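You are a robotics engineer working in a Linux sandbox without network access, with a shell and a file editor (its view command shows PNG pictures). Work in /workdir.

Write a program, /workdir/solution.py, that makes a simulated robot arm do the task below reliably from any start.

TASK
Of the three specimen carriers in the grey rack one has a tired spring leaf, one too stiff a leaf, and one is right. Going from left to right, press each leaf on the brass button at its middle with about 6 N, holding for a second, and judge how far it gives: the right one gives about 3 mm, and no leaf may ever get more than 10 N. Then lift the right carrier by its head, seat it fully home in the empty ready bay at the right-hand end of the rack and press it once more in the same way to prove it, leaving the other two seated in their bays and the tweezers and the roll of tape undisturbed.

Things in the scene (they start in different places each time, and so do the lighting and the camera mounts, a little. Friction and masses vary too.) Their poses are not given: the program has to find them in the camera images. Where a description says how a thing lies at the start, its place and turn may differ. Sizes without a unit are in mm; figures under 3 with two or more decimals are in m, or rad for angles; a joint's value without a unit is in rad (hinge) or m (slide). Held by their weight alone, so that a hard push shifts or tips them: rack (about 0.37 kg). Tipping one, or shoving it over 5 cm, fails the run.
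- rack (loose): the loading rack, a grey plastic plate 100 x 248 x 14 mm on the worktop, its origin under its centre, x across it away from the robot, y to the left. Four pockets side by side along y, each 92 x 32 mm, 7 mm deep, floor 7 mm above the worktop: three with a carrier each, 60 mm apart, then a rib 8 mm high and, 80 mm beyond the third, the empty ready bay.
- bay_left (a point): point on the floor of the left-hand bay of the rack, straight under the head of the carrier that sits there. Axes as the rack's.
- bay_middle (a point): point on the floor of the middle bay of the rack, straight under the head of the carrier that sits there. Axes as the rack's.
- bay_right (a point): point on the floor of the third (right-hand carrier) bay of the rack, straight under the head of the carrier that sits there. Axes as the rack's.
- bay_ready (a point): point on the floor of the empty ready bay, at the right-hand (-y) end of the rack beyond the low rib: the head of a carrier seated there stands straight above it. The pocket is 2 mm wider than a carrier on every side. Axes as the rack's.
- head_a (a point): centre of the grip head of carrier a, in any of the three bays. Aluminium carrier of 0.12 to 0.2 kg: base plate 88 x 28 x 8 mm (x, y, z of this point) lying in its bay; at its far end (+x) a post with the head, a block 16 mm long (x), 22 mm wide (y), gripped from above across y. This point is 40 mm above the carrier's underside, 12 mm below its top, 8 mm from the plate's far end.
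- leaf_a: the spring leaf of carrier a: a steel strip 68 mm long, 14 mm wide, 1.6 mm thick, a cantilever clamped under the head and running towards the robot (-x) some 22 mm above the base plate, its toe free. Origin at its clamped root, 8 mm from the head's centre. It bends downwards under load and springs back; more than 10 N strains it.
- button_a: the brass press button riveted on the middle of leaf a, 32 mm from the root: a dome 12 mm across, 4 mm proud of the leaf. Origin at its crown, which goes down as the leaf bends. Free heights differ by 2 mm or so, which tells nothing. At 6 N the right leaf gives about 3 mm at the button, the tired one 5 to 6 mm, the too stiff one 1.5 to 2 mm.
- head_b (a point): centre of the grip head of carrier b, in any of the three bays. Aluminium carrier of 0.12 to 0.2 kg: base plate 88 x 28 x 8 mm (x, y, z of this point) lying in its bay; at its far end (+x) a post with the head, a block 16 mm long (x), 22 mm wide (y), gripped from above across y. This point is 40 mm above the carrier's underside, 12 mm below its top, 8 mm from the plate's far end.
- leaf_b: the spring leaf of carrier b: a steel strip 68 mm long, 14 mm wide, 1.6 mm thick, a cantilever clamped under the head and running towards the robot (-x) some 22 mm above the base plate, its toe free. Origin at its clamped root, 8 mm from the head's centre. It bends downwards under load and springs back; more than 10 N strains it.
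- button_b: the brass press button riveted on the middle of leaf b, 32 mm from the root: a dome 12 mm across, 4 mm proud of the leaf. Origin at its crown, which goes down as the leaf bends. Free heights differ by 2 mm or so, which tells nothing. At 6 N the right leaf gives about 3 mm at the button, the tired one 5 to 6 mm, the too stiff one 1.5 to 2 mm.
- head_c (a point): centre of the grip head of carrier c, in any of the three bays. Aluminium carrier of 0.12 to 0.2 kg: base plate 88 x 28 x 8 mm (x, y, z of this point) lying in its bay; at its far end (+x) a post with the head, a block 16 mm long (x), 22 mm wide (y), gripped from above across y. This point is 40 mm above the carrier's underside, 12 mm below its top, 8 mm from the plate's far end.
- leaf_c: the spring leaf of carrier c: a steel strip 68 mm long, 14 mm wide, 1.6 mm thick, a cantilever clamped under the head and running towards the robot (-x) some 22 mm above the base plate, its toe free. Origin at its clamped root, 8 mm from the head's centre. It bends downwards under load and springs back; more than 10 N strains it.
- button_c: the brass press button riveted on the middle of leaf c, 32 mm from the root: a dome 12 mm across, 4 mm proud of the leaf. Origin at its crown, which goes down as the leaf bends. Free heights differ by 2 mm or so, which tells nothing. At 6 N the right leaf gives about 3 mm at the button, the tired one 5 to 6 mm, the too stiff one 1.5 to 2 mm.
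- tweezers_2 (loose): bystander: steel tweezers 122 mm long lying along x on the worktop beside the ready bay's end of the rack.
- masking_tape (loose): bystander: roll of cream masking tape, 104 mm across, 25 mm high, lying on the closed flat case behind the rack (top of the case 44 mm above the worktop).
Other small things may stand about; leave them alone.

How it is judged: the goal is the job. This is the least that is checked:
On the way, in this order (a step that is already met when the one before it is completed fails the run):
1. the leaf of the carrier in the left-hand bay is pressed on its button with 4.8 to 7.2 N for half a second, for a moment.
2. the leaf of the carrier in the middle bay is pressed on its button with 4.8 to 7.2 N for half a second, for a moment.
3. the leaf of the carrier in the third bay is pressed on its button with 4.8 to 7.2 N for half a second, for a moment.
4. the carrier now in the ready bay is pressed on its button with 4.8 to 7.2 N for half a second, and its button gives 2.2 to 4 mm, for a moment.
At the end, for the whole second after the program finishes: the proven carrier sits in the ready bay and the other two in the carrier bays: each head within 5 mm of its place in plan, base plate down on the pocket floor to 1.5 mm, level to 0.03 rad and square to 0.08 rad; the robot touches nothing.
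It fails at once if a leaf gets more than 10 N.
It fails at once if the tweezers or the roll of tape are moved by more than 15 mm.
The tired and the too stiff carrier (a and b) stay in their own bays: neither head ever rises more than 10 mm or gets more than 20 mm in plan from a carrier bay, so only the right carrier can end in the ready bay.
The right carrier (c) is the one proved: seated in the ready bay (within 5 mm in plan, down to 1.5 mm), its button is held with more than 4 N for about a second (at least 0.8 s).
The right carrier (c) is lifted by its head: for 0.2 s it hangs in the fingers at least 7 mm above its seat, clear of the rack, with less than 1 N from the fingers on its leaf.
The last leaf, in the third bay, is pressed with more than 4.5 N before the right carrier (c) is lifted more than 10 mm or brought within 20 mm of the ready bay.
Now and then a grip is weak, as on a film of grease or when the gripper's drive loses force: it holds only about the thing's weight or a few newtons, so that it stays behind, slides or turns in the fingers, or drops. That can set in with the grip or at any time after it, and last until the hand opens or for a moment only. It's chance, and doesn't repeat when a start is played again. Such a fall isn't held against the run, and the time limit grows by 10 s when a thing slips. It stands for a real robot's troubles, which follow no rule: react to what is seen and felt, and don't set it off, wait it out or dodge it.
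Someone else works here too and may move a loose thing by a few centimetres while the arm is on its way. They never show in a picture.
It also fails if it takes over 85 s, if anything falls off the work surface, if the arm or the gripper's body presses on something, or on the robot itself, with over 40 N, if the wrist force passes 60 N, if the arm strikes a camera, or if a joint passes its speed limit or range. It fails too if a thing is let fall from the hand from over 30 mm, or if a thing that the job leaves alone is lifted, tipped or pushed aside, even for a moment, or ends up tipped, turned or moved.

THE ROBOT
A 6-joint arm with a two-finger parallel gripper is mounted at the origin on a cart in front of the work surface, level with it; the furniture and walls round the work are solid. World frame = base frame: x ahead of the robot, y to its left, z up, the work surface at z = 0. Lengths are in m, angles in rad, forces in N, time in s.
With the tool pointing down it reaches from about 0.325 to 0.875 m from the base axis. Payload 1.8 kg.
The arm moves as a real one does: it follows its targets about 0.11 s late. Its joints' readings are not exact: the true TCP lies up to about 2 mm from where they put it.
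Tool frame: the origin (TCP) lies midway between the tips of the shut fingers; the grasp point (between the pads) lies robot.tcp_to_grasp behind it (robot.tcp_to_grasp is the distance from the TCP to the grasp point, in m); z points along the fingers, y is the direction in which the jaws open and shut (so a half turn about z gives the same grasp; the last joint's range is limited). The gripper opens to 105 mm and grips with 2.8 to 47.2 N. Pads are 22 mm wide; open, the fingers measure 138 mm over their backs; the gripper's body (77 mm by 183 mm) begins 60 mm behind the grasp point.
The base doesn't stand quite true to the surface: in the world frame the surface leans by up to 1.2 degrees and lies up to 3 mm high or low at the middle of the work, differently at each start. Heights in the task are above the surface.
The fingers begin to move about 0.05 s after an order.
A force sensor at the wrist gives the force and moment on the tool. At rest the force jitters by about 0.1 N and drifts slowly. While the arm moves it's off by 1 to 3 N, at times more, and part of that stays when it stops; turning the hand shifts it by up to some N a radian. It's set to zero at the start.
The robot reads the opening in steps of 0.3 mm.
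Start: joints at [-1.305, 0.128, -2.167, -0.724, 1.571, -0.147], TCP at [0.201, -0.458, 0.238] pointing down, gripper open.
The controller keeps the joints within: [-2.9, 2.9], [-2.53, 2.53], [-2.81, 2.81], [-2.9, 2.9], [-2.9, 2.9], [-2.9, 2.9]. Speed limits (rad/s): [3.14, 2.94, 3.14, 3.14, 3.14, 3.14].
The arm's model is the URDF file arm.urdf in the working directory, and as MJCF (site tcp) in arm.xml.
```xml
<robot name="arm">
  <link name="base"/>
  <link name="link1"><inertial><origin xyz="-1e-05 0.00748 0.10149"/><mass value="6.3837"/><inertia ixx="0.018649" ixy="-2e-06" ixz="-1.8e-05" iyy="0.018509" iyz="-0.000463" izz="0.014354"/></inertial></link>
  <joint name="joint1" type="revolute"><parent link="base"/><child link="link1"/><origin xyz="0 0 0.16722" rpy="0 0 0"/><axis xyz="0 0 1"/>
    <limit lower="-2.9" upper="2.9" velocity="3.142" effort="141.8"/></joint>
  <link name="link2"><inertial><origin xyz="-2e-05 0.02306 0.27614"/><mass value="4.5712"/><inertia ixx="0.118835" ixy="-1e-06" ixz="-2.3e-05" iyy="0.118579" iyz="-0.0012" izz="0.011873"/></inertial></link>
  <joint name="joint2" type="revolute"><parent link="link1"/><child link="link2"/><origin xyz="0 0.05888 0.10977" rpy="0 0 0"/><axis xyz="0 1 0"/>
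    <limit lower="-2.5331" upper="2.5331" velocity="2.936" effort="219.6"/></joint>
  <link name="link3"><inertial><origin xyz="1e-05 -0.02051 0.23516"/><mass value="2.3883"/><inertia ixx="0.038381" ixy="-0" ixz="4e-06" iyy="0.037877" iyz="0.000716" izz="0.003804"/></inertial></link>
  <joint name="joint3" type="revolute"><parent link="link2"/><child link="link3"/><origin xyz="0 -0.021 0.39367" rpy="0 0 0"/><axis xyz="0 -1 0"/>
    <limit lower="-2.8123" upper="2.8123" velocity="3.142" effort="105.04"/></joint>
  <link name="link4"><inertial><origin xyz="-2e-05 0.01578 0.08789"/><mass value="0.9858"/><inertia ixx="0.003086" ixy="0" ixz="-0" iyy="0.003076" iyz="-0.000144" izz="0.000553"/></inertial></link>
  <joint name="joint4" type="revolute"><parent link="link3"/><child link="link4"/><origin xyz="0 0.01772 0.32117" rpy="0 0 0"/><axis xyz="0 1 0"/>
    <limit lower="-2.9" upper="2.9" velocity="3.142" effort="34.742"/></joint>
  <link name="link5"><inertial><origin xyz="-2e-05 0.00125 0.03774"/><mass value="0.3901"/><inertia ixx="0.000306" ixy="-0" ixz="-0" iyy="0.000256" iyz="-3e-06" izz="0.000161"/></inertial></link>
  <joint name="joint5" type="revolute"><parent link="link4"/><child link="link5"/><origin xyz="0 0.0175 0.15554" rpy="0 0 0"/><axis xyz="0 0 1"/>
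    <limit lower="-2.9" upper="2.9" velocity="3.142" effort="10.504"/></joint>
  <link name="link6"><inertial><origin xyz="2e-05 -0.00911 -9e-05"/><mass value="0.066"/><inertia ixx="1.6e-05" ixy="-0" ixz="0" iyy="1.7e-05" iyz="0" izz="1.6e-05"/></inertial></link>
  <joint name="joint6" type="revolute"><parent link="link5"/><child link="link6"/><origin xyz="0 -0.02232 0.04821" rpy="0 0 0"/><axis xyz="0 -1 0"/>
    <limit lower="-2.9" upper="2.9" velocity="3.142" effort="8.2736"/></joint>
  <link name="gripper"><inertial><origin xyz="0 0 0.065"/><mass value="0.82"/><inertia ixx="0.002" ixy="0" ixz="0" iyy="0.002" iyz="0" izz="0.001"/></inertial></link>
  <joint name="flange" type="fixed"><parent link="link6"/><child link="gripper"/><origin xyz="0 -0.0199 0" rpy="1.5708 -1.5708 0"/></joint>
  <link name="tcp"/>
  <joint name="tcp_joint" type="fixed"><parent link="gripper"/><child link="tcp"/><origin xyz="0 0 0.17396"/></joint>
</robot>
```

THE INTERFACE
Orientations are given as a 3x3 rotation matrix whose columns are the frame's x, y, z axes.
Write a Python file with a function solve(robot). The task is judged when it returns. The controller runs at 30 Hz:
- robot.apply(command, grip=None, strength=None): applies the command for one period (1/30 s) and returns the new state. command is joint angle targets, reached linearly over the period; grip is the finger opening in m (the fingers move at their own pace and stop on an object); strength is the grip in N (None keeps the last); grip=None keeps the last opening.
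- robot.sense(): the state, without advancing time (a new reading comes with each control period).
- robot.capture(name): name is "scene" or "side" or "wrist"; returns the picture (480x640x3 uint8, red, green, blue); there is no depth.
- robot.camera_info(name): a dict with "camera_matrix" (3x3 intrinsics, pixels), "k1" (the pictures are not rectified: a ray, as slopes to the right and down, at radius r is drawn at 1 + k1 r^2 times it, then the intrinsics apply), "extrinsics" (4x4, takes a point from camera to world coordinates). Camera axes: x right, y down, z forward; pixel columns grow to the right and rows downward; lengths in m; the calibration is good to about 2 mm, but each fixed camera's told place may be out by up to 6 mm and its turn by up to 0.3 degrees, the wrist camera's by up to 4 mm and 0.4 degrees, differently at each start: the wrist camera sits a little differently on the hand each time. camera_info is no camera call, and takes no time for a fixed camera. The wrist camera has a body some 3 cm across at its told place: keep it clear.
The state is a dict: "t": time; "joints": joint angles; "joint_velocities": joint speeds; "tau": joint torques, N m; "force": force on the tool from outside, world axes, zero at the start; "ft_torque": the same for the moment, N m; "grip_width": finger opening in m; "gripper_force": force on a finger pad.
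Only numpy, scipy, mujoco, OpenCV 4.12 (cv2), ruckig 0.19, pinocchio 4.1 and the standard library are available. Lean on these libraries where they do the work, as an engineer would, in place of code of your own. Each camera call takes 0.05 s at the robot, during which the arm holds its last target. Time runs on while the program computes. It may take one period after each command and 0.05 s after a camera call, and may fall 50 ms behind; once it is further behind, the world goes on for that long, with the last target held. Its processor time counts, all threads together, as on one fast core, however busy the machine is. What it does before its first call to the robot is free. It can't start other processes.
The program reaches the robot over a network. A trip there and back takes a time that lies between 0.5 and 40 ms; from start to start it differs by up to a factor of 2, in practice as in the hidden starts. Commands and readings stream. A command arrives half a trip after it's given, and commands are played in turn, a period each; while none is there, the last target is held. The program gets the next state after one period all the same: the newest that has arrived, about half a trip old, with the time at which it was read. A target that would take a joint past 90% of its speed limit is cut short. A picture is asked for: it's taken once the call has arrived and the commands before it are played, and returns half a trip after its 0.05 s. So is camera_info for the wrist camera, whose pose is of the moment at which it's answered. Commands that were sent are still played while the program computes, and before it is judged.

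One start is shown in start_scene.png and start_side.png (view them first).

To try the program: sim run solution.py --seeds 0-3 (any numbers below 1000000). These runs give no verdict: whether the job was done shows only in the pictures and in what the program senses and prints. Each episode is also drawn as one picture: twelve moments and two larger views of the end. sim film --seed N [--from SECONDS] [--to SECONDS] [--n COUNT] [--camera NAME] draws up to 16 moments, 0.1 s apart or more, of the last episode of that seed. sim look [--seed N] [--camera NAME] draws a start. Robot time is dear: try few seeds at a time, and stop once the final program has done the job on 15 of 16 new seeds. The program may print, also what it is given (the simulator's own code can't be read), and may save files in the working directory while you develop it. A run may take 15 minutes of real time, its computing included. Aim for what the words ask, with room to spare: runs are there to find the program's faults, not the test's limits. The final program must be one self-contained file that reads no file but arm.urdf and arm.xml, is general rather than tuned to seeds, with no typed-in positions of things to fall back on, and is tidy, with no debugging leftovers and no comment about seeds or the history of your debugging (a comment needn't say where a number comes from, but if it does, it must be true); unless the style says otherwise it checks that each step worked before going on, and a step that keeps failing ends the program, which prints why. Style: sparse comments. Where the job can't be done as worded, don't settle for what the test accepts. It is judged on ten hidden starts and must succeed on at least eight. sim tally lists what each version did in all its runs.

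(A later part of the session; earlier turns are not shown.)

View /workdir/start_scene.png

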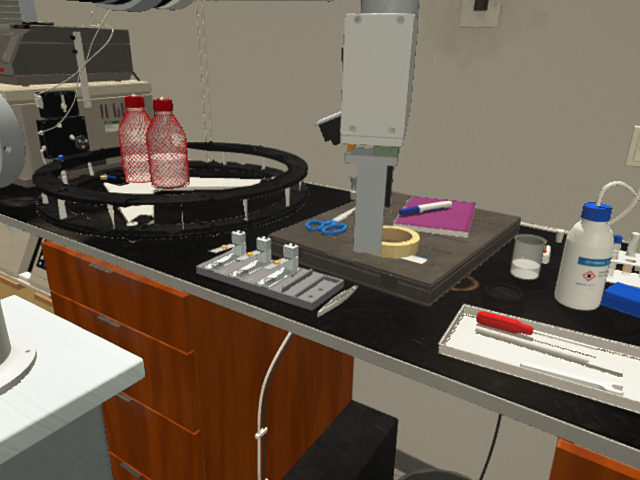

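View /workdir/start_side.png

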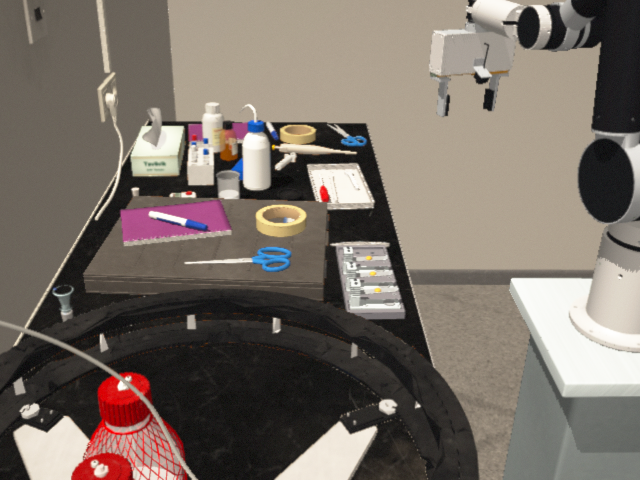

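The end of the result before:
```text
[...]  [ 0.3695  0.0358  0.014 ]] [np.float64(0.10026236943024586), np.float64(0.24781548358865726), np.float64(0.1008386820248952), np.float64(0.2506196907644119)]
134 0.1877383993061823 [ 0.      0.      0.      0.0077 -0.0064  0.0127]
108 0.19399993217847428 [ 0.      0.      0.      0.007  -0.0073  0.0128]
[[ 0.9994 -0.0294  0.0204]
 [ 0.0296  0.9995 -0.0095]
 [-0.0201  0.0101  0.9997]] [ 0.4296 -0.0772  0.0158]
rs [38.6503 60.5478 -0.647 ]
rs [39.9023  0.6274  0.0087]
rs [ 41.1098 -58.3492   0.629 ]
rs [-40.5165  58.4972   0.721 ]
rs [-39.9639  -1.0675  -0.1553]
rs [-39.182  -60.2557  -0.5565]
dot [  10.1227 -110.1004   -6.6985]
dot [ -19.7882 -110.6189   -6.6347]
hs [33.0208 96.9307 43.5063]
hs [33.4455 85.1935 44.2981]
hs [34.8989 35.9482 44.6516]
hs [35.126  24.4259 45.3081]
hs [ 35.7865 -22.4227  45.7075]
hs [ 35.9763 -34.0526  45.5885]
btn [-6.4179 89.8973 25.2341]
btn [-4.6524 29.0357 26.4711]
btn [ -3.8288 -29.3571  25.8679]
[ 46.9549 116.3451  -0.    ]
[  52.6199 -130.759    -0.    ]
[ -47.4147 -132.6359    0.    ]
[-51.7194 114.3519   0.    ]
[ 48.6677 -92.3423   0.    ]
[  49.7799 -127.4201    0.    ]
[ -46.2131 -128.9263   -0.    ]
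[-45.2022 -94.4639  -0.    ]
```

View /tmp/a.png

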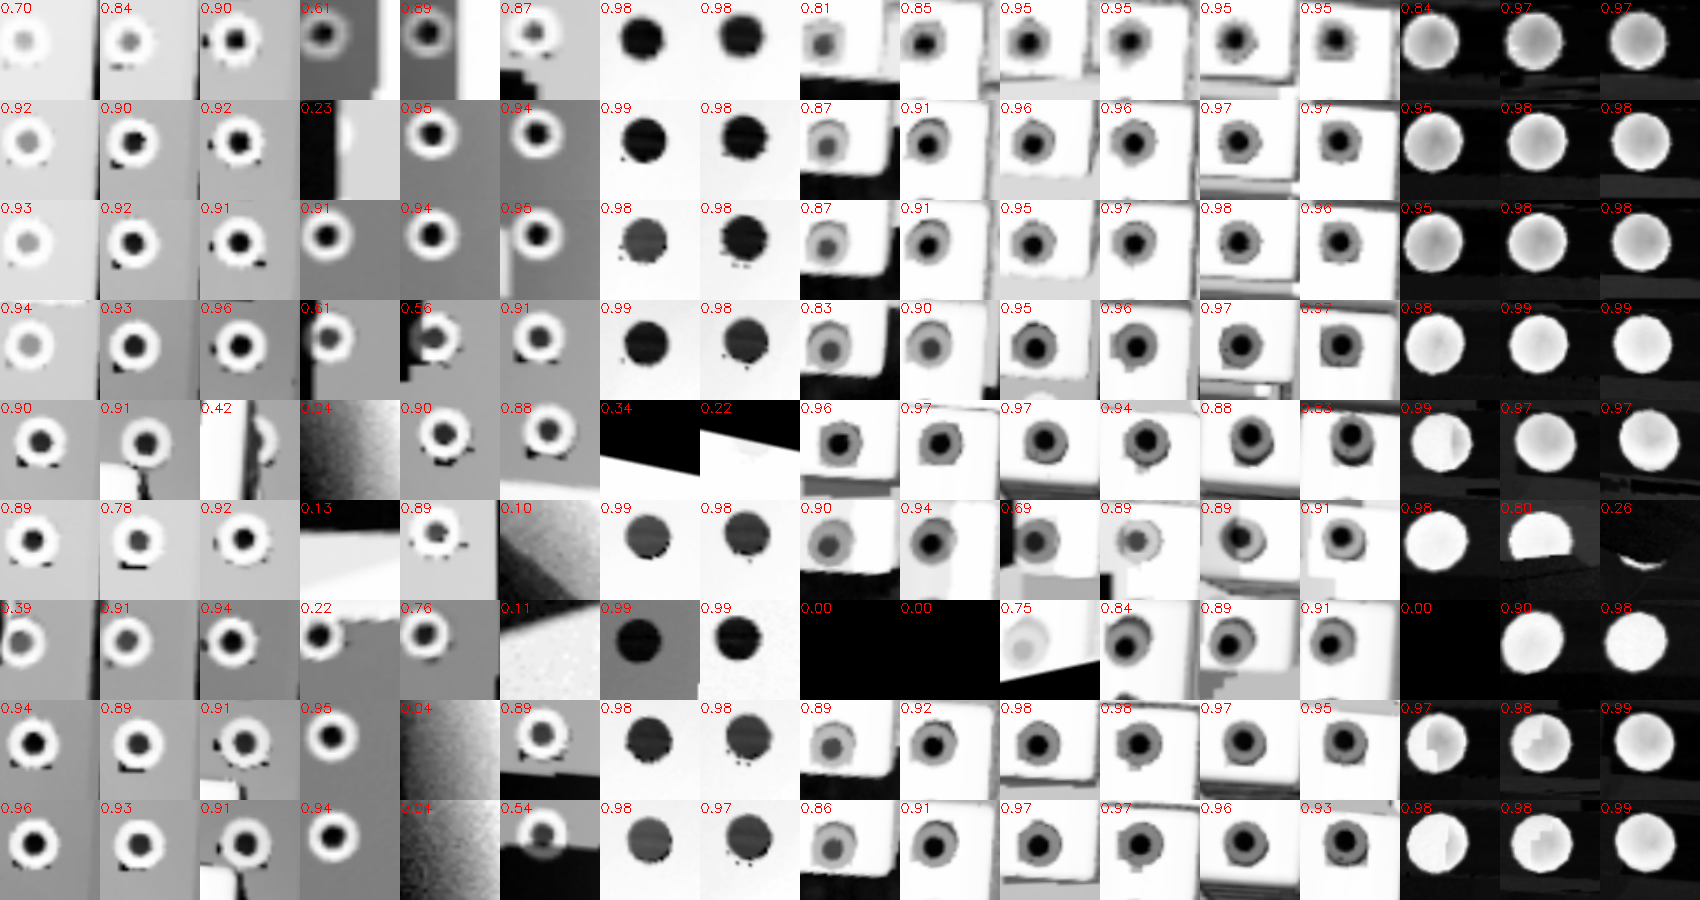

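```bash
cd /workdir; cat > solution.py <<'E'
"""Press three spring leaves, move the right carrier to the ready bay and prove it there.

The fixed cameras find the rack roughly. The wrist camera, calibrated on the rack's screws,
finds it exactly and checks it before each contact. Leaves are judged by force against travel.
Poses are 4x4 matrices. The hand frame is the TCP frame turned so that z points up the fingers.
"""
from itertools import combinations, permutations

import cv2
import mujoco
import numpy as np
from scipy.optimize import least_squares
from scipy.spatial.transform import Rotation

MM = 1e-3
DT = 1 / 30
FLIP = np.diag([1.0, -1.0, -1.0, 1.0])

# Rack frame: origin under its centre.
BAY_Y = np.array([98, 38, -22, -102]) * MM
BAY_NAMES = ("left", "middle", "third", "ready")
READY = 3
HEAD_X, HEAD_Z = 36 * MM, 47 * MM
POCKET_DEPTH = 7 * MM
RACK_MARKS = [("rack_screw", np.array([x, y, 14.5]) * MM) for x in (40, -40) for y in (68, 8, -52)]
RACK_MARKS += [("floor_dot", np.array([x, -102, 7.3]) * MM) for x in (10, -20)]

# Carrier frame: origin at the centre of the head.
HEAD_WIDTH = 22 * MM
SCREWS = np.array([[0, 6, 13.5], [0, -6, 13.5]]) * MM
BUTTON = np.array([-40, 0, -7]) * MM
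CROWN_ABOVE_BUTTON = 3 * MM
TOE = np.array([-80, 0, -40]) * MM
CARRIER_MARKS = [("head_screw", SCREWS[0]), ("head_screw", SCREWS[1]), ("button", BUTTON)]

# Round marks: height above the worktop, and brightness (brassiness for buttons) by radius in mm.
MARK_LOOKS = {
    "rack_screw": (14.5 * MM, [0, 1.2, 1.8, 3.2, 3.8, 4.2], [0, 0, 1, 1, 0.6, 0.6]),
    "floor_dot": (7.3 * MM, [0, 3.6, 4.4, 6.0], [0, 0, 1, 1]),
    "head_screw": (60.5 * MM, [0, 1.3, 1.9, 2.9, 3.5, 4.2], [0, 0, 0.45, 0.45, 1, 1]),
    "button": (40 * MM, [0, 5.5, 6.5, 7.5], [1, 1, 0, 0]),
}

PRESS_FORCE = 6.0
ABORT_FORCE = 8.2
RIGHT_GIVE = (2.2 * MM, 4.0 * MM)
GRIP_FORCE = 45.0
JAW_OPENING = 38 * MM
HOVER = 80 * MM


class Failure(Exception):
    """A step did not work."""


def pose(x=0.0, y=0.0, z=0.0, turn=(0, 0, 0)):
    T = np.eye(4)
    T[:3, :3] = Rotation.from_rotvec(turn).as_matrix()
    T[:3, 3] = x, y, z
    return T


def inv(T):
    return np.linalg.inv(T)


def transform(T, points):
    return points @ T[:3, :3].T + T[:3, 3]


def turn_of(T):
    return Rotation.from_matrix(T[:3, :3]).as_rotvec()


def seat(bay):
    """Pose in the rack of a carrier seated in the middle of a bay."""
    return pose(HEAD_X, BAY_Y[bay], HEAD_Z)


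def is_seated(carrier, bay):
    off = inv(seat(bay)) @ carrier
    turn = np.abs(turn_of(off))
    return (np.abs(off[:2, 3]).max() < 3.5 * MM and abs(off[2, 3]) < 2 * MM
            and turn[0] < 0.12 and turn[1] < 0.06 and turn[2] < 0.08)


class Arm:
    def __init__(self, robot):
        self.model = mujoco.MjModel.from_xml_path("arm.xml")
        self.data = mujoco.MjData(self.model)
        self.robot = robot
        self.state = robot.sense()
        self.q = np.array(self.state["joints"], float)
        self.target = self.fk(self.q)
        self.opening = None
        self.strength = GRIP_FORCE

    def fk(self, q):
        self.data.qpos[:] = q
        mujoco.mj_kinematics(self.model, self.data)
        T = np.eye(4)
        T[:3, :3] = self.data.site("tcp").xmat.reshape(3, 3)
        T[:3, 3] = self.data.site("tcp").xpos
        return T @ FLIP

    def ik(self, goal):
        q, jac = self.q.copy(), np.zeros((6, 6))
        for _ in range(20):
            T = self.fk(q)
            error = np.r_[goal[:3, 3] - T[:3, 3], turn_of(goal @ inv(T))]
            if np.abs(error).max() < 1e-6 and np.all(np.abs(q) < self.model.jnt_range[:, 1] - 0.03):
                return q
            mujoco.mj_comPos(self.model, self.data)
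            mujoco.mj_jacSite(self.model, self.data, jac[:3], jac[3:], self.model.site("tcp").id)
            q += np.linalg.solve(jac, error)
        raise Failure("a pose is out of the arm's reach")

    @property
    def hand(self):
        return self.fk(self.state["joints"])

    @property
    def wrench(self):
        return np.r_[self.state["force"], self.state["ft_torque"]]

    def step(self, target=None):
        if target is not None:
            self.q, self.target = self.ik(target), target
        self.state = self.robot.apply(self.q, grip=self.opening, strength=self.strength)

    def move(self, goal, speed=0.3, accel=1.2, stop=None):
        """Minimum-jerk straight move. Returns False if stop() cut it short."""
        start = self.target
        shift, turn = goal[:3, 3] - start[:3, 3], turn_of(inv(start) @ goal)
        length, angle = np.linalg.norm(shift), np.linalg.norm(turn)
        duration = max(1.875 * length / speed, np.sqrt(5.8 * length / accel),
                       1.875 * angle / 2.0, np.sqrt(5.8 * angle / 7.0), 0.1)
        for u in np.linspace(0, 1, int(duration / DT) + 2)[1:]:
            u = u ** 3 * (10 - 15 * u + 6 * u * u)
            self.step(pose(*(shift * u)) @ start @ pose(turn=turn * u))
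            if stop and stop():
                return False
        return True

    def settle(self):
        for i in range(25):
            self.step()
            if i >= 5 and np.abs(self.state["joint_velocities"]).max() < 0.006:
                break

    def mean_wrench(self, periods=8):
        readings = []
        for _ in range(periods):
            self.step()
            readings.append(self.wrench)
        return np.mean(readings, axis=0)

    def set_jaws(self, opening):
        """Move the fingers and return the width at which they come to rest."""
        self.opening = opening
        widths = []
        while len(widths) < 7 or (np.ptp(widths[-4:]) > 0.4 * MM and len(widths) < 45):
            self.step()
            widths.append(self.state["grip_width"])
        return widths[-1]


class View:
    """A picture, with the lens and the pose of the camera that took it."""

    def __init__(self, image, info, camera, hand=None):
        self.K = np.array(info["camera_matrix"], float)
        self.k1 = float(info["k1"])
        self.camera, self.hand = camera, hand
        rgb = image.astype(np.float32)
        self.light = np.log(cv2.cvtColor(rgb, cv2.COLOR_RGB2GRAY) + 20)
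        self.brass = (rgb[..., 0] - rgb[..., 2]) / (rgb[..., 0] + rgb[..., 2] + 20)
        self.marks = {}

    def project(self, points, camera=None):
        p = transform(inv(self.camera if camera is None else camera), np.atleast_2d(points))
        slope = p[:, :2] / p[:, 2:]
        slope = slope * (1 + self.k1 * (slope ** 2).sum(1, keepdims=True))
        return slope * self.K.diagonal()[:2] + self.K[:2, 2]

    def rays(self, pixels):
        if len(pixels) == 0:
            return np.zeros((0, 3))
        slope = cv2.undistortPoints(np.reshape(pixels, (-1, 1, 2)).astype(float), self.K,
                                    np.array([self.k1, 0, 0, 0]))[:, 0]
        rays = np.c_[slope, np.ones(len(slope))] @ self.camera[:3, :3].T
        return rays / np.linalg.norm(rays, axis=1, keepdims=True)

    def on_plane(self, pixels, frame, height):
        """Where the pixels' rays meet the plane z = height of a frame, in that frame."""
        eye = transform(inv(frame), self.camera[:3, 3])
        rays = self.rays(pixels) @ frame[:3, :3]
        return eye + rays * (height - eye[2]) / rays[:, 2:]

    def detect(self, kind, frame, height, half=(0.13, 0.2), pitch=0.5 * MM):
        """Pixels of the marks of one kind, by template matching in a plan view of their plane."""
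        _, radii, profile = MARK_LOOKS[kind]
        n = int(radii[-1] * MM / pitch)
        grid = np.arange(-n, n + 1) * pitch / MM
        template = np.interp(np.hypot(*np.meshgrid(grid, grid)), radii, profile).astype(np.float32)

        # The map is computed coarsely and enlarged.
        block = 8
        nx, ny = (int(2 * h / pitch / block) for h in half)
        corner = self.on_plane(self.K[:2, 2], frame, height)[0] - [*half, 0]
        ix, iy = np.mgrid[:nx, :ny].reshape(2, -1) * block + (block - 1) / 2
        coarse = self.project(transform(frame, corner + np.c_[ix, iy, 0 * ix] * pitch))
        fine = cv2.resize(coarse.reshape(nx, ny, 2).astype(np.float32), None, fx=block, fy=block)
        plan = cv2.remap(self.brass if kind == "button" else self.light, fine, None, cv2.INTER_LINEAR)

        score = cv2.matchTemplate(plan, template, cv2.TM_CCOEFF_NORMED)
        peaks = (score > 0.75) & (score == cv2.dilate(score, np.ones((9, 9), np.uint8)))
        found = []
        for i, j in np.argwhere(peaks[1:-1, 1:-1]) + 1:
            if plan[i:i + 2 * n + 1, j:j + 2 * n + 1].std() < (0.04 if kind == "button" else 0.02):
                continue
            di, dj = ((a - c) / (2 * (a - 2 * b + c) - 1e-9)
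                      for a, b, c in (score[i - 1:i + 2, j], score[i, j - 1:j + 2]))
            found.append(corner + np.array([i + di + n, j + dj + n, 0]) * pitch)
        return self.project(transform(frame, np.reshape(found, (-1, 3))))

    def nearest(self, kind, point, reach):
        """The detected mark within reach (pixels) of a point's image, or None."""
        pixels = self.marks[kind]
        gaps = np.linalg.norm(pixels - self.project(point), axis=1)
        return pixels[gaps.argmin()] if len(gaps) and gaps.min() < reach else None

    def match(self, marks, frame, reach):
        """The model points that have a detected mark, and those marks' pixels."""
        pairs = [(p, self.nearest(kind, transform(frame, p), reach)) for kind, p in marks]
        pairs = [pair for pair in pairs if pair[1] is not None]
        return np.reshape([p for p, _ in pairs], (-1, 3)), np.reshape([u for _, u in pairs], (-1, 2))


def fit(residuals, spread):
    """Robust least squares for corrections that are expected to be about `spread` in size."""
    spread = np.array(spread, float)
    result = least_squares(lambda x: np.r_[residuals(x * spread), 0.3 * x], np.zeros(len(spread)),
                           loss="soft_l1", f_scale=0.5, max_nfev=30, ftol=1e-4)
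    return result.x * spread, residuals(result.x * spread)


def correction(x):
    return pose(*x[:3], turn=x[3:6])


def rough_rack(views):
    """Rack pose from the row of three brass buttons in the fixed cameras' pictures."""
    spots = []
    for view in views:
        contrast = cv2.GaussianBlur(view.brass, (0, 0), 1.2) - cv2.medianBlur(
            np.uint8(view.brass * 127 + 128), 15) / 127 + 128 / 127
        mask = np.uint8((contrast > 0.12) & (view.light > np.log(70)))
        _, _, stats, centres = cv2.connectedComponentsWithStats(mask)
        points = view.on_plane(centres[stats[:, cv2.CC_STAT_AREA] < 90], np.eye(4), HEAD_Z + BUTTON[2])
        radius = np.linalg.norm(points[:, :2], axis=1)
        spots.append(points[(points[:, 0] > 0) & (radius > 0.3) & (radius < 0.9), :2])

    best, best_score = None, 0
    for points in spots:
        for a, b in permutations(points, 2):
            step = a - b
            if abs(np.linalg.norm(step) - 0.06) > 0.008 or step[1] < 0.04:
                continue
            for middle in (a, b):
                row = middle + np.outer([1, 0, -1], step)
                score = 0
                for seen in filter(len, spots):
                    gaps = np.linalg.norm(row[:, None] - seen, axis=2).min(1)
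                    reach = 0.008 if seen is points else 0.035
                    score += np.clip(1 - (gaps / reach) ** 2, 0, 1).sum()
                if score > best_score:
                    best, best_score = (middle, np.arctan2(-step[0], step[1])), score
    if best_score < 2.4:
        raise Failure("the fixed cameras show no row of three buttons")
    return pose(*best[0], turn=(0, 0, best[1])) @ pose(-HEAD_X - BUTTON[0], -BAY_Y[1])


def search_rack(view, guess):
    """Slide and turn the guess in its plane so that most marks in a wrist picture are explained."""
    model = RACK_MARKS + [(kind, transform(seat(bay), p)) for bay in range(3) for kind, p in CARRIER_MARKS]
    seen = {kind: view.on_plane(pixels, guess, MARK_LOOKS[kind][0]) @ [1, 1j, 0]
            for kind, pixels in view.marks.items()}
    wanted = {kind: np.array([p[0] + 1j * p[1] for k, p in model if k == kind]) for kind in seen}
    anchors = [(kind, p[0] + 1j * p[1]) for kind, p in RACK_MARKS]
    best, best_score = None, 0
    for (kind_a, a), (kind_b, b) in combinations(anchors, 2):
        ratio = (seen[kind_b] - seen[kind_a][:, None]) / (b - a)
        for i, j in np.argwhere((np.abs(np.abs(ratio) - 1) < 0.06) & (np.abs(np.angle(ratio)) < 0.6)):
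            spin = ratio[i, j] / abs(ratio[i, j])
            shift = (seen[kind_a][i] + seen[kind_b][j] - spin * (a + b)) / 2
            score = -5 * abs(shift)
            for kind in seen:
                if len(seen[kind]):
                    gaps = np.abs((shift + spin * wanted[kind])[:, None] - seen[kind]).min(1)
                    score += np.clip(1 - (gaps / (7 * MM)) ** 2, 0, 1).sum()
            if score > best_score:
                best, best_score = pose(shift.real, shift.imag, turn=(0, 0, np.angle(spin))), score
    if best_score < 4.5:
        raise Failure("the wrist camera does not find the rack")
    return guess @ best


def triangulate(views, kind, rack):
    """Points in the rack frame at which marks of one kind agree between pictures."""
    points = []
    for first, second in combinations(views, 2):
        a, b = first.camera[:3, 3], second.camera[:3, 3]
        if np.linalg.norm(a - b) < 0.03:
            continue
        second_rays = second.rays(second.marks[kind])
        for u in first.rays(first.marks[kind]):
            for v in second_rays:
                s, t = np.linalg.lstsq(np.c_[u, -v], b - a, rcond=None)[0]
                point = transform(inv(rack), (a + s * u + b + t * v) / 2)
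                if np.linalg.norm(a + s * u - b - t * v) < 1.5 * MM and 0 < point[2] < 0.12:
                    points.append(point)
    return points


def find_carriers(views, rack):
    """(pose in the rack, button in the rack) of each carrier whose screws and button are seen."""
    model = np.vstack([SCREWS, BUTTON])
    screws = triangulate(views, "head_screw", rack)
    pairs = [(a, b) for a, b in combinations(screws, 2) if abs(np.linalg.norm(a - b) - 12 * MM) < 2 * MM]
    candidates = []
    for button in triangulate(views, "button", rack):
        for a, b in pairs:
            if abs(np.linalg.norm((a + b) / 2 - button) - np.linalg.norm(SCREWS.mean(0) - BUTTON)) > 3 * MM:
                continue
            points = np.array([a, b, button] if np.cross(b - button, a - button)[2] > 0 else [b, a, button])
            turn, misfit = Rotation.align_vectors(points - points.mean(0), model - model.mean(0))
            T = pose(*(points.mean(0) - turn.apply(model.mean(0))), turn=turn.as_rotvec())
            if misfit < 2.5 * MM and T[2, 2] > 0.7:
                candidates.append((misfit + 5 * MM * (1 - T[2, 2]), T))

    carriers = []
    for _, T in sorted(candidates, key=lambda c: c[0]):
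        if all(np.linalg.norm(T[:3, 3] - other[:3, 3]) > 18 * MM for other, _ in carriers):
            carriers.append(refine_carrier(views, rack, T))
    return carriers


def refine_carrier(views, rack, guess):
    seen = [view.match(CARRIER_MARKS, rack @ guess, 6) for view in views]

    def residuals(x):
        T = rack @ guess @ correction(x)
        return np.concatenate([(view.project(transform(T, p + np.outer(p[:, 0] < 0, [0, 0, x[6]]))) - u).ravel()
                               for view, (p, u) in zip(views, seen)])

    x, _ = fit(residuals, [5 * MM] * 3 + [0.1] * 3 + [1 * MM])
    T = guess @ correction(x)
    return T, transform(T, BUTTON + [0, 0, x[6]])


class Job:
    def __init__(self, robot):
        self.robot = robot
        self.arm = Arm(robot)
        self.lens = robot.camera_info("wrist")
        self.mount = inv(self.arm.hand) @ np.array(self.lens["extrinsics"])
        self.rack = None
        self.buttons = {}
        self.height_known = False

    def retry(self, what, action, tries=3):
        for attempt in range(tries):
            try:
                return action()
            except Failure as failure:
                print(f"{what}: {failure}")
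        raise Failure(f"{what} failed {tries} times")

    def look(self):
        self.arm.settle()
        image = self.robot.capture("wrist")
        self.arm.state = self.robot.sense()
        hand = self.arm.hand
        view = View(image, self.lens, hand @ self.mount, hand)
        view.marks = {kind: view.detect(kind, self.rack, looks[0]) for kind, looks in MARK_LOOKS.items()}
        return view

    def track_rack(self, view):
        """Update the rack's place from one picture. Returns whether it has been moved."""
        guess = search_rack(view, self.rack)
        points, pixels = view.match(RACK_MARKS, guess, 8)
        if len(points) < 3:
            raise Failure("too few of the rack's marks are in sight")
        x, error = fit(lambda x: (view.project(transform(guess @ pose(x[0], x[1], turn=(0, 0, x[2])), points))
                                  - pixels).ravel(), [10 * MM, 10 * MM, 0.1])
        if np.median(np.abs(error)) > 1.5:
            raise Failure("the rack's marks do not fit")
        rack = guess @ pose(x[0], x[1], turn=(0, 0, x[2]))
        change = inv(self.rack) @ rack
        self.rack = rack
        moved = np.linalg.norm(change[:3, 3]) > 2 * MM or abs(turn_of(change)[2]) > 0.02
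        if moved:
            print(f"the rack has moved by {np.linalg.norm(change[:3, 3]) / MM:.0f} mm")
        return moved

    def look_from(self, place):
        """Look from a pose in the rack frame, following the rack if it has been moved."""
        for _ in range(3):
            self.arm.move(self.rack @ place)
            view = self.look()
            if not self.track_rack(view):
                return view
        raise Failure("the rack keeps moving")

    def rise(self, height=HOVER):
        below = height - (inv(self.rack) @ self.arm.target)[2, 3]
        if below > 0:
            self.arm.move(pose(*(self.rack[:3, 2] * below)) @ self.arm.target, accel=0.8)

    def survey(self):
        """Find the rack, the buttons and the wrist camera's true mount from turned views."""
        fixed = []
        for name in ("scene", "side"):
            info = self.robot.camera_info(name)
            fixed.append(View(self.robot.capture(name), info, np.array(info["extrinsics"])))
        self.rack = rough_rack(fixed)
        self.arm.opening = 0.0

        views, seen = [], []
        for yaw, side, height in ((0, 0, 0.16), (-0.7, -0.01, 0.12), (0.7, -0.01, 0.12), (0, 0.04, 0.09)):
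            self.arm.move(self.rack @ pose(y=side, turn=(0, 0, yaw)) @ pose(-0.03, -0.015, height), speed=0.5)
            views.append(self.look())
            self.rack = search_rack(views[-1], self.rack)
            seen.append(views[-1].match(RACK_MARKS, self.rack, 10))
        if min(len(points) for points, _ in seen) < 3:
            raise Failure("too few of the rack's marks are in sight")

        def residuals(x):
            rack, mount = self.rack @ correction(x[:6]), self.mount @ correction(x[6:])
            return np.concatenate([(view.project(transform(rack, points), view.hand @ mount) - pixels).ravel()
                                   for view, (points, pixels) in zip(views, seen)])

        x, error = fit(residuals, [10 * MM] * 3 + [0.02, 0.02, 0.1] + [3 * MM] * 3 + [0.01] * 3)
        if np.percentile(np.abs(error), 85) > 1.5:
            raise Failure("the views disagree, as when the rack is moved between them")
        self.rack, self.mount = self.rack @ correction(x[:6]), self.mount @ correction(x[6:])
        for view in views:
            view.camera = view.hand @ self.mount

        carriers = find_carriers(views[1:], self.rack)
        for bay in range(3):
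            buttons = [button for T, button in carriers if is_seated(T, bay)]
            if not buttons:
                raise Failure(f"no carrier is seen seated in the {BAY_NAMES[bay]} bay")
            self.buttons[bay] = buttons[0]

    def press(self, bay):
        """Hold the button in a bay down with PRESS_FORCE for a second; return the leaf's give."""
        arm = self.arm
        x, y, z = self.buttons[bay]
        arm.opening = 0.0
        self.look_from(pose(x - 10 * MM, y, HOVER))
        crown = self.rack @ pose(x, y, z + CROWN_ABOVE_BUTTON)
        doubt = (2 if self.height_known else 6) * MM
        try:
            arm.move(crown @ pose(z=doubt + 2 * MM), accel=0.5)
            arm.settle()
            heights, forces = self.load_leaf(crown, doubt)
        finally:
            self.rise()

        loaded = forces > 1.0
        slope, contact = np.polyfit(forces[loaded], heights[loaded], 1)
        give = -slope * PRESS_FORCE
        print(f"{BAY_NAMES[bay]} bay: gives {give / MM:.2f} mm, held at {forces[-30:].mean():.1f} N")
        if abs(contact) > doubt + 1 * MM or not 0.8 * MM < give < 9 * MM:
            raise Failure("what was pressed does not feel like the button")
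        if not self.height_known:
            self.rack, self.mount = self.rack @ pose(z=contact), pose(z=contact) @ self.mount
            self.height_known = True
        return give

    def load_leaf(self, crown, doubt):
        arm = self.arm
        zero = arm.mean_wrench()[:3]
        to_crown = inv(crown)
        commands = [(to_crown @ arm.target)[2, 3]] * 7
        heights, forces = [], []
        stiffness, held = 4.0 / MM, 0
        while held < 1.15 / DT:
            arm.step(crown @ pose(z=commands[-1]))
            heights.append((to_crown @ arm.hand)[2, 3])
            forces.append((arm.wrench[:3] - zero) @ crown[:3, 2])
            force = np.mean(forces[-2:])
            if force > ABORT_FORCE:
                raise Failure("the force rose too far")
            if (force < 1.0 and heights[-1] < -doubt - 3 * MM) or heights[-1] < -doubt - 9 * MM:
                raise Failure("the button was not met")
            if len(forces) > 9 / DT:
                raise Failure("the force does not settle")
            held = held + 1 if abs(force - PRESS_FORCE) < 0.7 else 0

            loaded = np.array(forces) > 0.7
            if force > 2.0 and loaded.sum() > 3:
                slope = np.polyfit(np.array(forces)[loaded], np.array(heights)[loaded], 1)[0]
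                stiffness = 1 / np.clip(-slope, 0.2 * MM, 1.1 * MM)
            # The arm lags: count the travel that is ordered but not yet made.
            missing = (PRESS_FORCE - force) / stiffness - (commands[-7] - commands[-1])
            speed = np.clip(4.0 * missing, -3 * MM, 5 * MM)
            if force < 0.5:
                speed = 4.5 * MM
            elif abs(force - PRESS_FORCE) < 0.25:
                speed = 0.0
            commands.append(commands[-1] - speed * DT)
        return np.array(heights), np.array(forces)

    def choose(self):
        gives = [self.retry(f"pressing in the {BAY_NAMES[bay]} bay", lambda: self.press(bay)) for bay in range(3)]
        stiff, right, tired = np.argsort(gives)
        if not (RIGHT_GIVE[0] < gives[right] < RIGHT_GIVE[1]
                and gives[stiff] < 0.85 * gives[right] < 0.7 * gives[tired]):
            raise Failure("the leaves do not sort into stiff, right and tired")
        return int(right)

    def find_right_carrier(self, home, near):
        """Pose and button of the carrier that is not one of the two that stay."""
        views = []
        for side in (0.03, -0.03, 0.08, -0.08):
            rack = self.rack
            views.append(self.look_from(pose(-0.025, near + side, 0.1)))
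            if np.linalg.norm(rack[:3, 3] - self.rack[:3, 3]) > 2 * MM:
                views = views[-1:]
            staying = [seat(bay)[:3, 3] for bay in range(3) if bay != home]
            for T, button in find_carriers(views, self.rack):
                if all(np.linalg.norm(T[:3, 3] - head) > 12 * MM for head in staying):
                    return T, button
        raise Failure("the right carrier is not seen standing anywhere on the rack")

    def pose_in_hand(self, view, expected):
        """The held carrier's pose in the hand, allowing for sliding and pitching between the pads."""
        held = view.hand @ expected
        view.marks = dict(view.marks, head_screw=view.detect("head_screw", held, SCREWS[0, 2], (0.06, 0.06)),
                          button=view.detect("button", held, BUTTON[2], (0.1, 0.06)))
        best, best_score = None, 0
        for pitch in np.arange(0.1, -1.0, -0.05):
            for slide in np.arange(0, 0.016, 0.002):
                guess = expected @ pose(z=-slide, turn=(0, pitch, 0))
                points, pixels = view.match(CARRIER_MARKS, view.hand @ guess, 8)
                gaps = np.linalg.norm(view.project(transform(view.hand @ guess, points)) - pixels, axis=1)
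                score = (1 - gaps / 16).sum() - 0.2 * abs(pitch) - 10 * slide
                if score > best_score and len(points) > 1:
                    best, best_score = (guess, points, pixels), score
        if best is None:
            return None
        guess, points, pixels = best
        x, _ = fit(lambda x: (view.project(transform(view.hand @ guess @ correction(x), points)) - pixels).ravel(),
                   np.array([1, 0.5, 3, 3, 100, 10]) * MM)
        return guess @ correction(x)

    def grasp(self, carrier):
        """Close on the head. Returns the carrier's pose in the hand."""
        arm = self.arm
        if abs(carrier[2, 3] - HEAD_Z) < 2 * MM and carrier[2, 2] > np.cos(0.08):
            carrier = pose(*carrier[:2, 3], HEAD_Z, turn=(0, 0, turn_of(carrier)[2]))
        grip = carrier @ pose(z=-self.robot.tcp_to_grasp)
        arm.opening, arm.strength = JAW_OPENING, GRIP_FORCE
        self.look_from(grip @ pose(z=45 * MM))
        zero = arm.mean_wrench(3)
        if not arm.move(self.rack @ grip, speed=0.08, stop=lambda: np.linalg.norm((arm.wrench - zero)[:3]) > 7):
            raise Failure("the fingers met something on the way to the head")
        arm.settle()
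        width = arm.set_jaws(0.0)
        if abs(width - HEAD_WIDTH) > 2.5 * MM:
            raise Failure(f"the fingers closed to {width / MM:.1f} mm, not on the head")
        return inv(arm.hand) @ self.rack @ carrier

    def check_hold(self, held):
        """Look at the held carrier. Returns its pose in the hand and whether it has slipped."""
        view = self.look()
        self.track_rack(view)
        now = self.pose_in_hand(view, held)
        if now is None or self.arm.state["grip_width"] < HEAD_WIDTH - 4 * MM:
            raise Failure("the carrier has slipped out of the fingers")
        change = inv(held) @ now
        print("   hold", (change[:3, 3] / MM).round(1), turn_of(change).round(3))
        return now, abs(turn_of(change)[1]) > 0.05 or np.linalg.norm(change[:3, 3]) > 2.5 * MM

    def set_down(self, place, held):
        """Lower the carrier to a pose in the rack until it bears; returns the height left over."""
        arm = self.arm
        goal = self.rack @ place @ inv(held)
        arm.move(goal @ pose(z=POCKET_DEPTH + 3 * MM), accel=0.6)
        arm.settle()
        zero = arm.mean_wrench(5)
        height, pushes = POCKET_DEPTH + 3 * MM, [0.0]
        while np.mean(pushes[-2:]) < 3.5 and height > -4 * MM:
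            height -= (10 if height > 1.5 * MM else 4) * MM * DT
            arm.step(goal @ pose(z=height))
            pushes.append((arm.wrench - zero)[:3] @ goal[:3, 2])
        arm.settle()
        return (inv(goal) @ arm.hand)[2, 3]

    def carry(self, carrier):
        """Take the carrier by its head from where it stands to the ready bay."""
        arm = self.arm
        try:
            held = self.grasp(carrier)
            arm.move(arm.target @ pose(z=12 * MM), accel=0.3)
            now, slipped = self.check_hold(held)
            if slipped:
                arm.move(arm.target @ pose(z=-12 * MM), accel=0.2)
                raise Failure("the carrier slipped as it was lifted")

            over_carriers = carrier[1, 3] > BAY_Y[2] + 20 * MM
            height = max(HEAD_Z + (62 if over_carriers else 24) * MM, carrier[2, 3] + 15 * MM)
            arm.move(self.rack @ pose(*carrier[:2, 3], height, turn=(0, 0, turn_of(carrier)[2])) @ inv(held))
            arm.move(self.rack @ pose(HEAD_X, BAY_Y[READY], height) @ inv(held))
            arm.move(self.rack @ seat(READY) @ pose(z=20 * MM) @ inv(held))
            now, slipped = self.check_hold(held)
            left = self.set_down(seat(READY), held)
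            print("   left", left / MM)
        finally:
            arm.set_jaws(JAW_OPENING)
            self.rise()

    def transfer(self, home):
        near = BAY_Y[home]
        for _ in range(5):
            carrier, button = self.find_right_carrier(home, near)
            print("   carrier", (carrier[:3, 3] / MM).round(1), turn_of(carrier).round(3))
            if is_seated(carrier, READY):
                self.buttons[READY] = button
                return
            try:
                self.carry(carrier)
            except Failure as failure:
                print(f"moving the carrier: {failure}")
            near = (inv(self.rack) @ self.arm.target)[1, 3]
        raise Failure("the carrier could not be seated in the ready bay")

    def run(self):
        self.retry("finding the rack", self.survey)
        home = self.retry("judging the leaves", self.choose, tries=2)
        print(f"the right carrier is in the {BAY_NAMES[home]} bay")
        self.transfer(home)
        give = self.retry("proving the carrier", lambda: self.press(READY))
        if not RIGHT_GIVE[0] < give < RIGHT_GIVE[1]:
            raise Failure("the carrier in the ready bay does not give as it should")
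        print("done: the right carrier is seated in the ready bay and proven")


def solve(robot):
    cv2.setNumThreads(1)
    job = Job(robot)
    try:
        job.run()
    except Failure as failure:
        print(f"stopped: {failure}")
    job.arm.settle()
E
cat > dev/tail.py <<'E'

_solve=solve
class Rec:
    def __init__(s,r): s.r=r; s.log=[]; s.pics=[]; s.tcp_to_grasp=r.tcp_to_grasp; s.t=0; s.info={}; s.hook=None
    def apply(s,q,grip=None,strength=None):
        if s.hook: grip,strength=s.hook(s,grip,strength)
        st=s.r.apply(q,grip=grip,strength=strength); s.log.append((np.array(q),st,grip)); s.t=st['t']; return st
    def sense(s): return s.r.sense()
    def capture(s,n):
        im=s.r.capture(n); s.pics.append((n,im,s.r.sense())); return im
    def camera_info(s,n):
        s.info[n]=s.r.camera_info(n); return s.info[n]
_print=print
_fit=fit
def fit(r,sp):
    x,e=_fit(r,sp)
    if len(sp)==12: print('   BA',(x[6:]*1e3).round(1),'rms %.2f p85 %.2f n %d'%(e.std(),np.percentile(abs(e),85),len(e)//2))
    return x,e
_ll=Job.load_leaf
def ll(self,c,d):
    h,f=_ll(self,c,d); k=f>1; print('   contact %.2f peak %.2f dur %.1f'%(np.polyfit(f[k],h[k],1)[1]*1e3,f.max(),len(f)/30)); return h,f
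Job.load_leaf=ll
def solve(robot):
    import pickle,time,builtins
    global print
    R=Rec(robot); R.hook=globals().get('HOOK')
    print=lambda *a:_print('[%.1f]'%R.t,*a)
    try: _solve(R)
    finally:
        tag='%d'%(time.time()*10%1e6); _print('rec',tag); pickle.dump((R.log,R.pics,R.info),open(f'dev/rec_{tag}.pkl','wb'))
E
cat > dev/run.sh <<'E'
#!/bin/bash
cd /workdir; cat solution.py dev/tail.py $2 > dev/rec.py; sim run dev/rec.py --seeds $1
E
chmod +x dev/run.sh
cat > dev/t0.py <<'E'
import sys,time,pickle; sys.path.insert(0,'.')
from solution import *
np.set_printoptions(precision=4,suppress=True,linewidth=160)
cv2.setNumThreads(1)
log,pics=pickle.load(open('dev/p1.pkl','rb'))
t=time.time(); R=rough_rack([View(p[2],p[1],np.array(p[1]['extrinsics'])) for p in pics[:2]]); print(R,time.time()-t)
V=[]
for p in pics:
    if p[0]!='wrist': continue
    t=time.time(); v=View(p[2],p[1],np.array(p[1]['extrinsics'])); v.marks={k:v.detect(k,R,l[0]) for k,l in MARK_LOOKS.items()}; t1=time.time()
    R=search_rack(v,R); print({k:len(m) for k,m in v.marks.items()},R[:3,3],turn_of(R),t1-t,time.time()-t1); V.append(v)
t=time.time()
for T,b in find_carriers([V[1],V[3],V[7]],R): print(T[:3,3],turn_of(T),b)
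print(time.time()-t)
E
python3 dev/t0.py
```

```text
[[ 0.9962 -0.0871  0.      0.4411]
 [ 0.0871  0.9962  0.     -0.0834]
 [ 0.      0.      1.      0.    ]
 [ 0.      0.      0.      1.    ]] 0.09241008758544922
{'rack_screw': 6, 'floor_dot': 8, 'head_screw': 13, 'button': 3} [ 0.4271 -0.0873  0.    ] [0.    0.    0.056] 0.10857987403869629 0.007727384567260742
{'rack_screw': 5, 'floor_dot': 8, 'head_screw': 9, 'button': 3} [ 0.4276 -0.087   0.    ] [0.     0.     0.0539] 0.10949969291687012 0.005936384201049805
{'rack_screw': 6, 'floor_dot': 8, 'head_screw': 10, 'button': 3} [ 0.4276 -0.0869  0.    ] [0.     0.     0.0548] 0.10049247741699219 0.0073931217193603516
{'rack_screw': 4, 'floor_dot': 8, 'head_screw': 9, 'button': 3} [ 0.4279 -0.0865  0.    ] [0.     0.     0.0561] 0.10767865180969238 0.00450444221496582
{'rack_screw': 4, 'floor_dot': 6, 'head_screw': 6, 'button': 3} [ 0.4296 -0.0873  0.    ] [0.     0.     0.0643] 0.10183262825012207 0.0038900375366210938
{'rack_screw': 4, 'floor_dot': 7, 'head_screw': 8, 'button': 2} [ 0.4275 -0.0876  0.    ] [0.     0.     0.0573] 0.1049034595489502 0.005021810531616211
{'rack_screw': 3, 'floor_dot': 5, 'head_screw': 7, 'button': 2} [ 0.4265 -0.0868  0.    ] [0.     0.     0.0437] 0.1022953987121582 0.003876924514770508
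{'rack_screw': 5, 'floor_dot': 8, 'head_screw': 9, 'button': 3} [ 0.4282 -0.0872  0.    ] [0.     0.     0.0566] 0.10121512413024902 0.0064046382904052734
{'rack_screw': 4, 'floor_dot': 8, 'head_screw': 8, 'button': 3} [ 0.4288 -0.087   0.    ] [0.     0.     0.0652] 0.10039401054382324 0.004915952682495117
[ 0.0357 -0.0212  0.0464] [0.0036 0.025  0.0058] [-0.0045 -0.0214  0.0407]
[0.036  0.0371 0.0456] [-0.0385  0.0309 -0.0161] [-0.0042  0.0375  0.0408]
[0.0356 0.0981 0.0449] [-0.0593  0.025  -0.0184] [-0.0045  0.0985  0.0409]
0.08340144157409668
```

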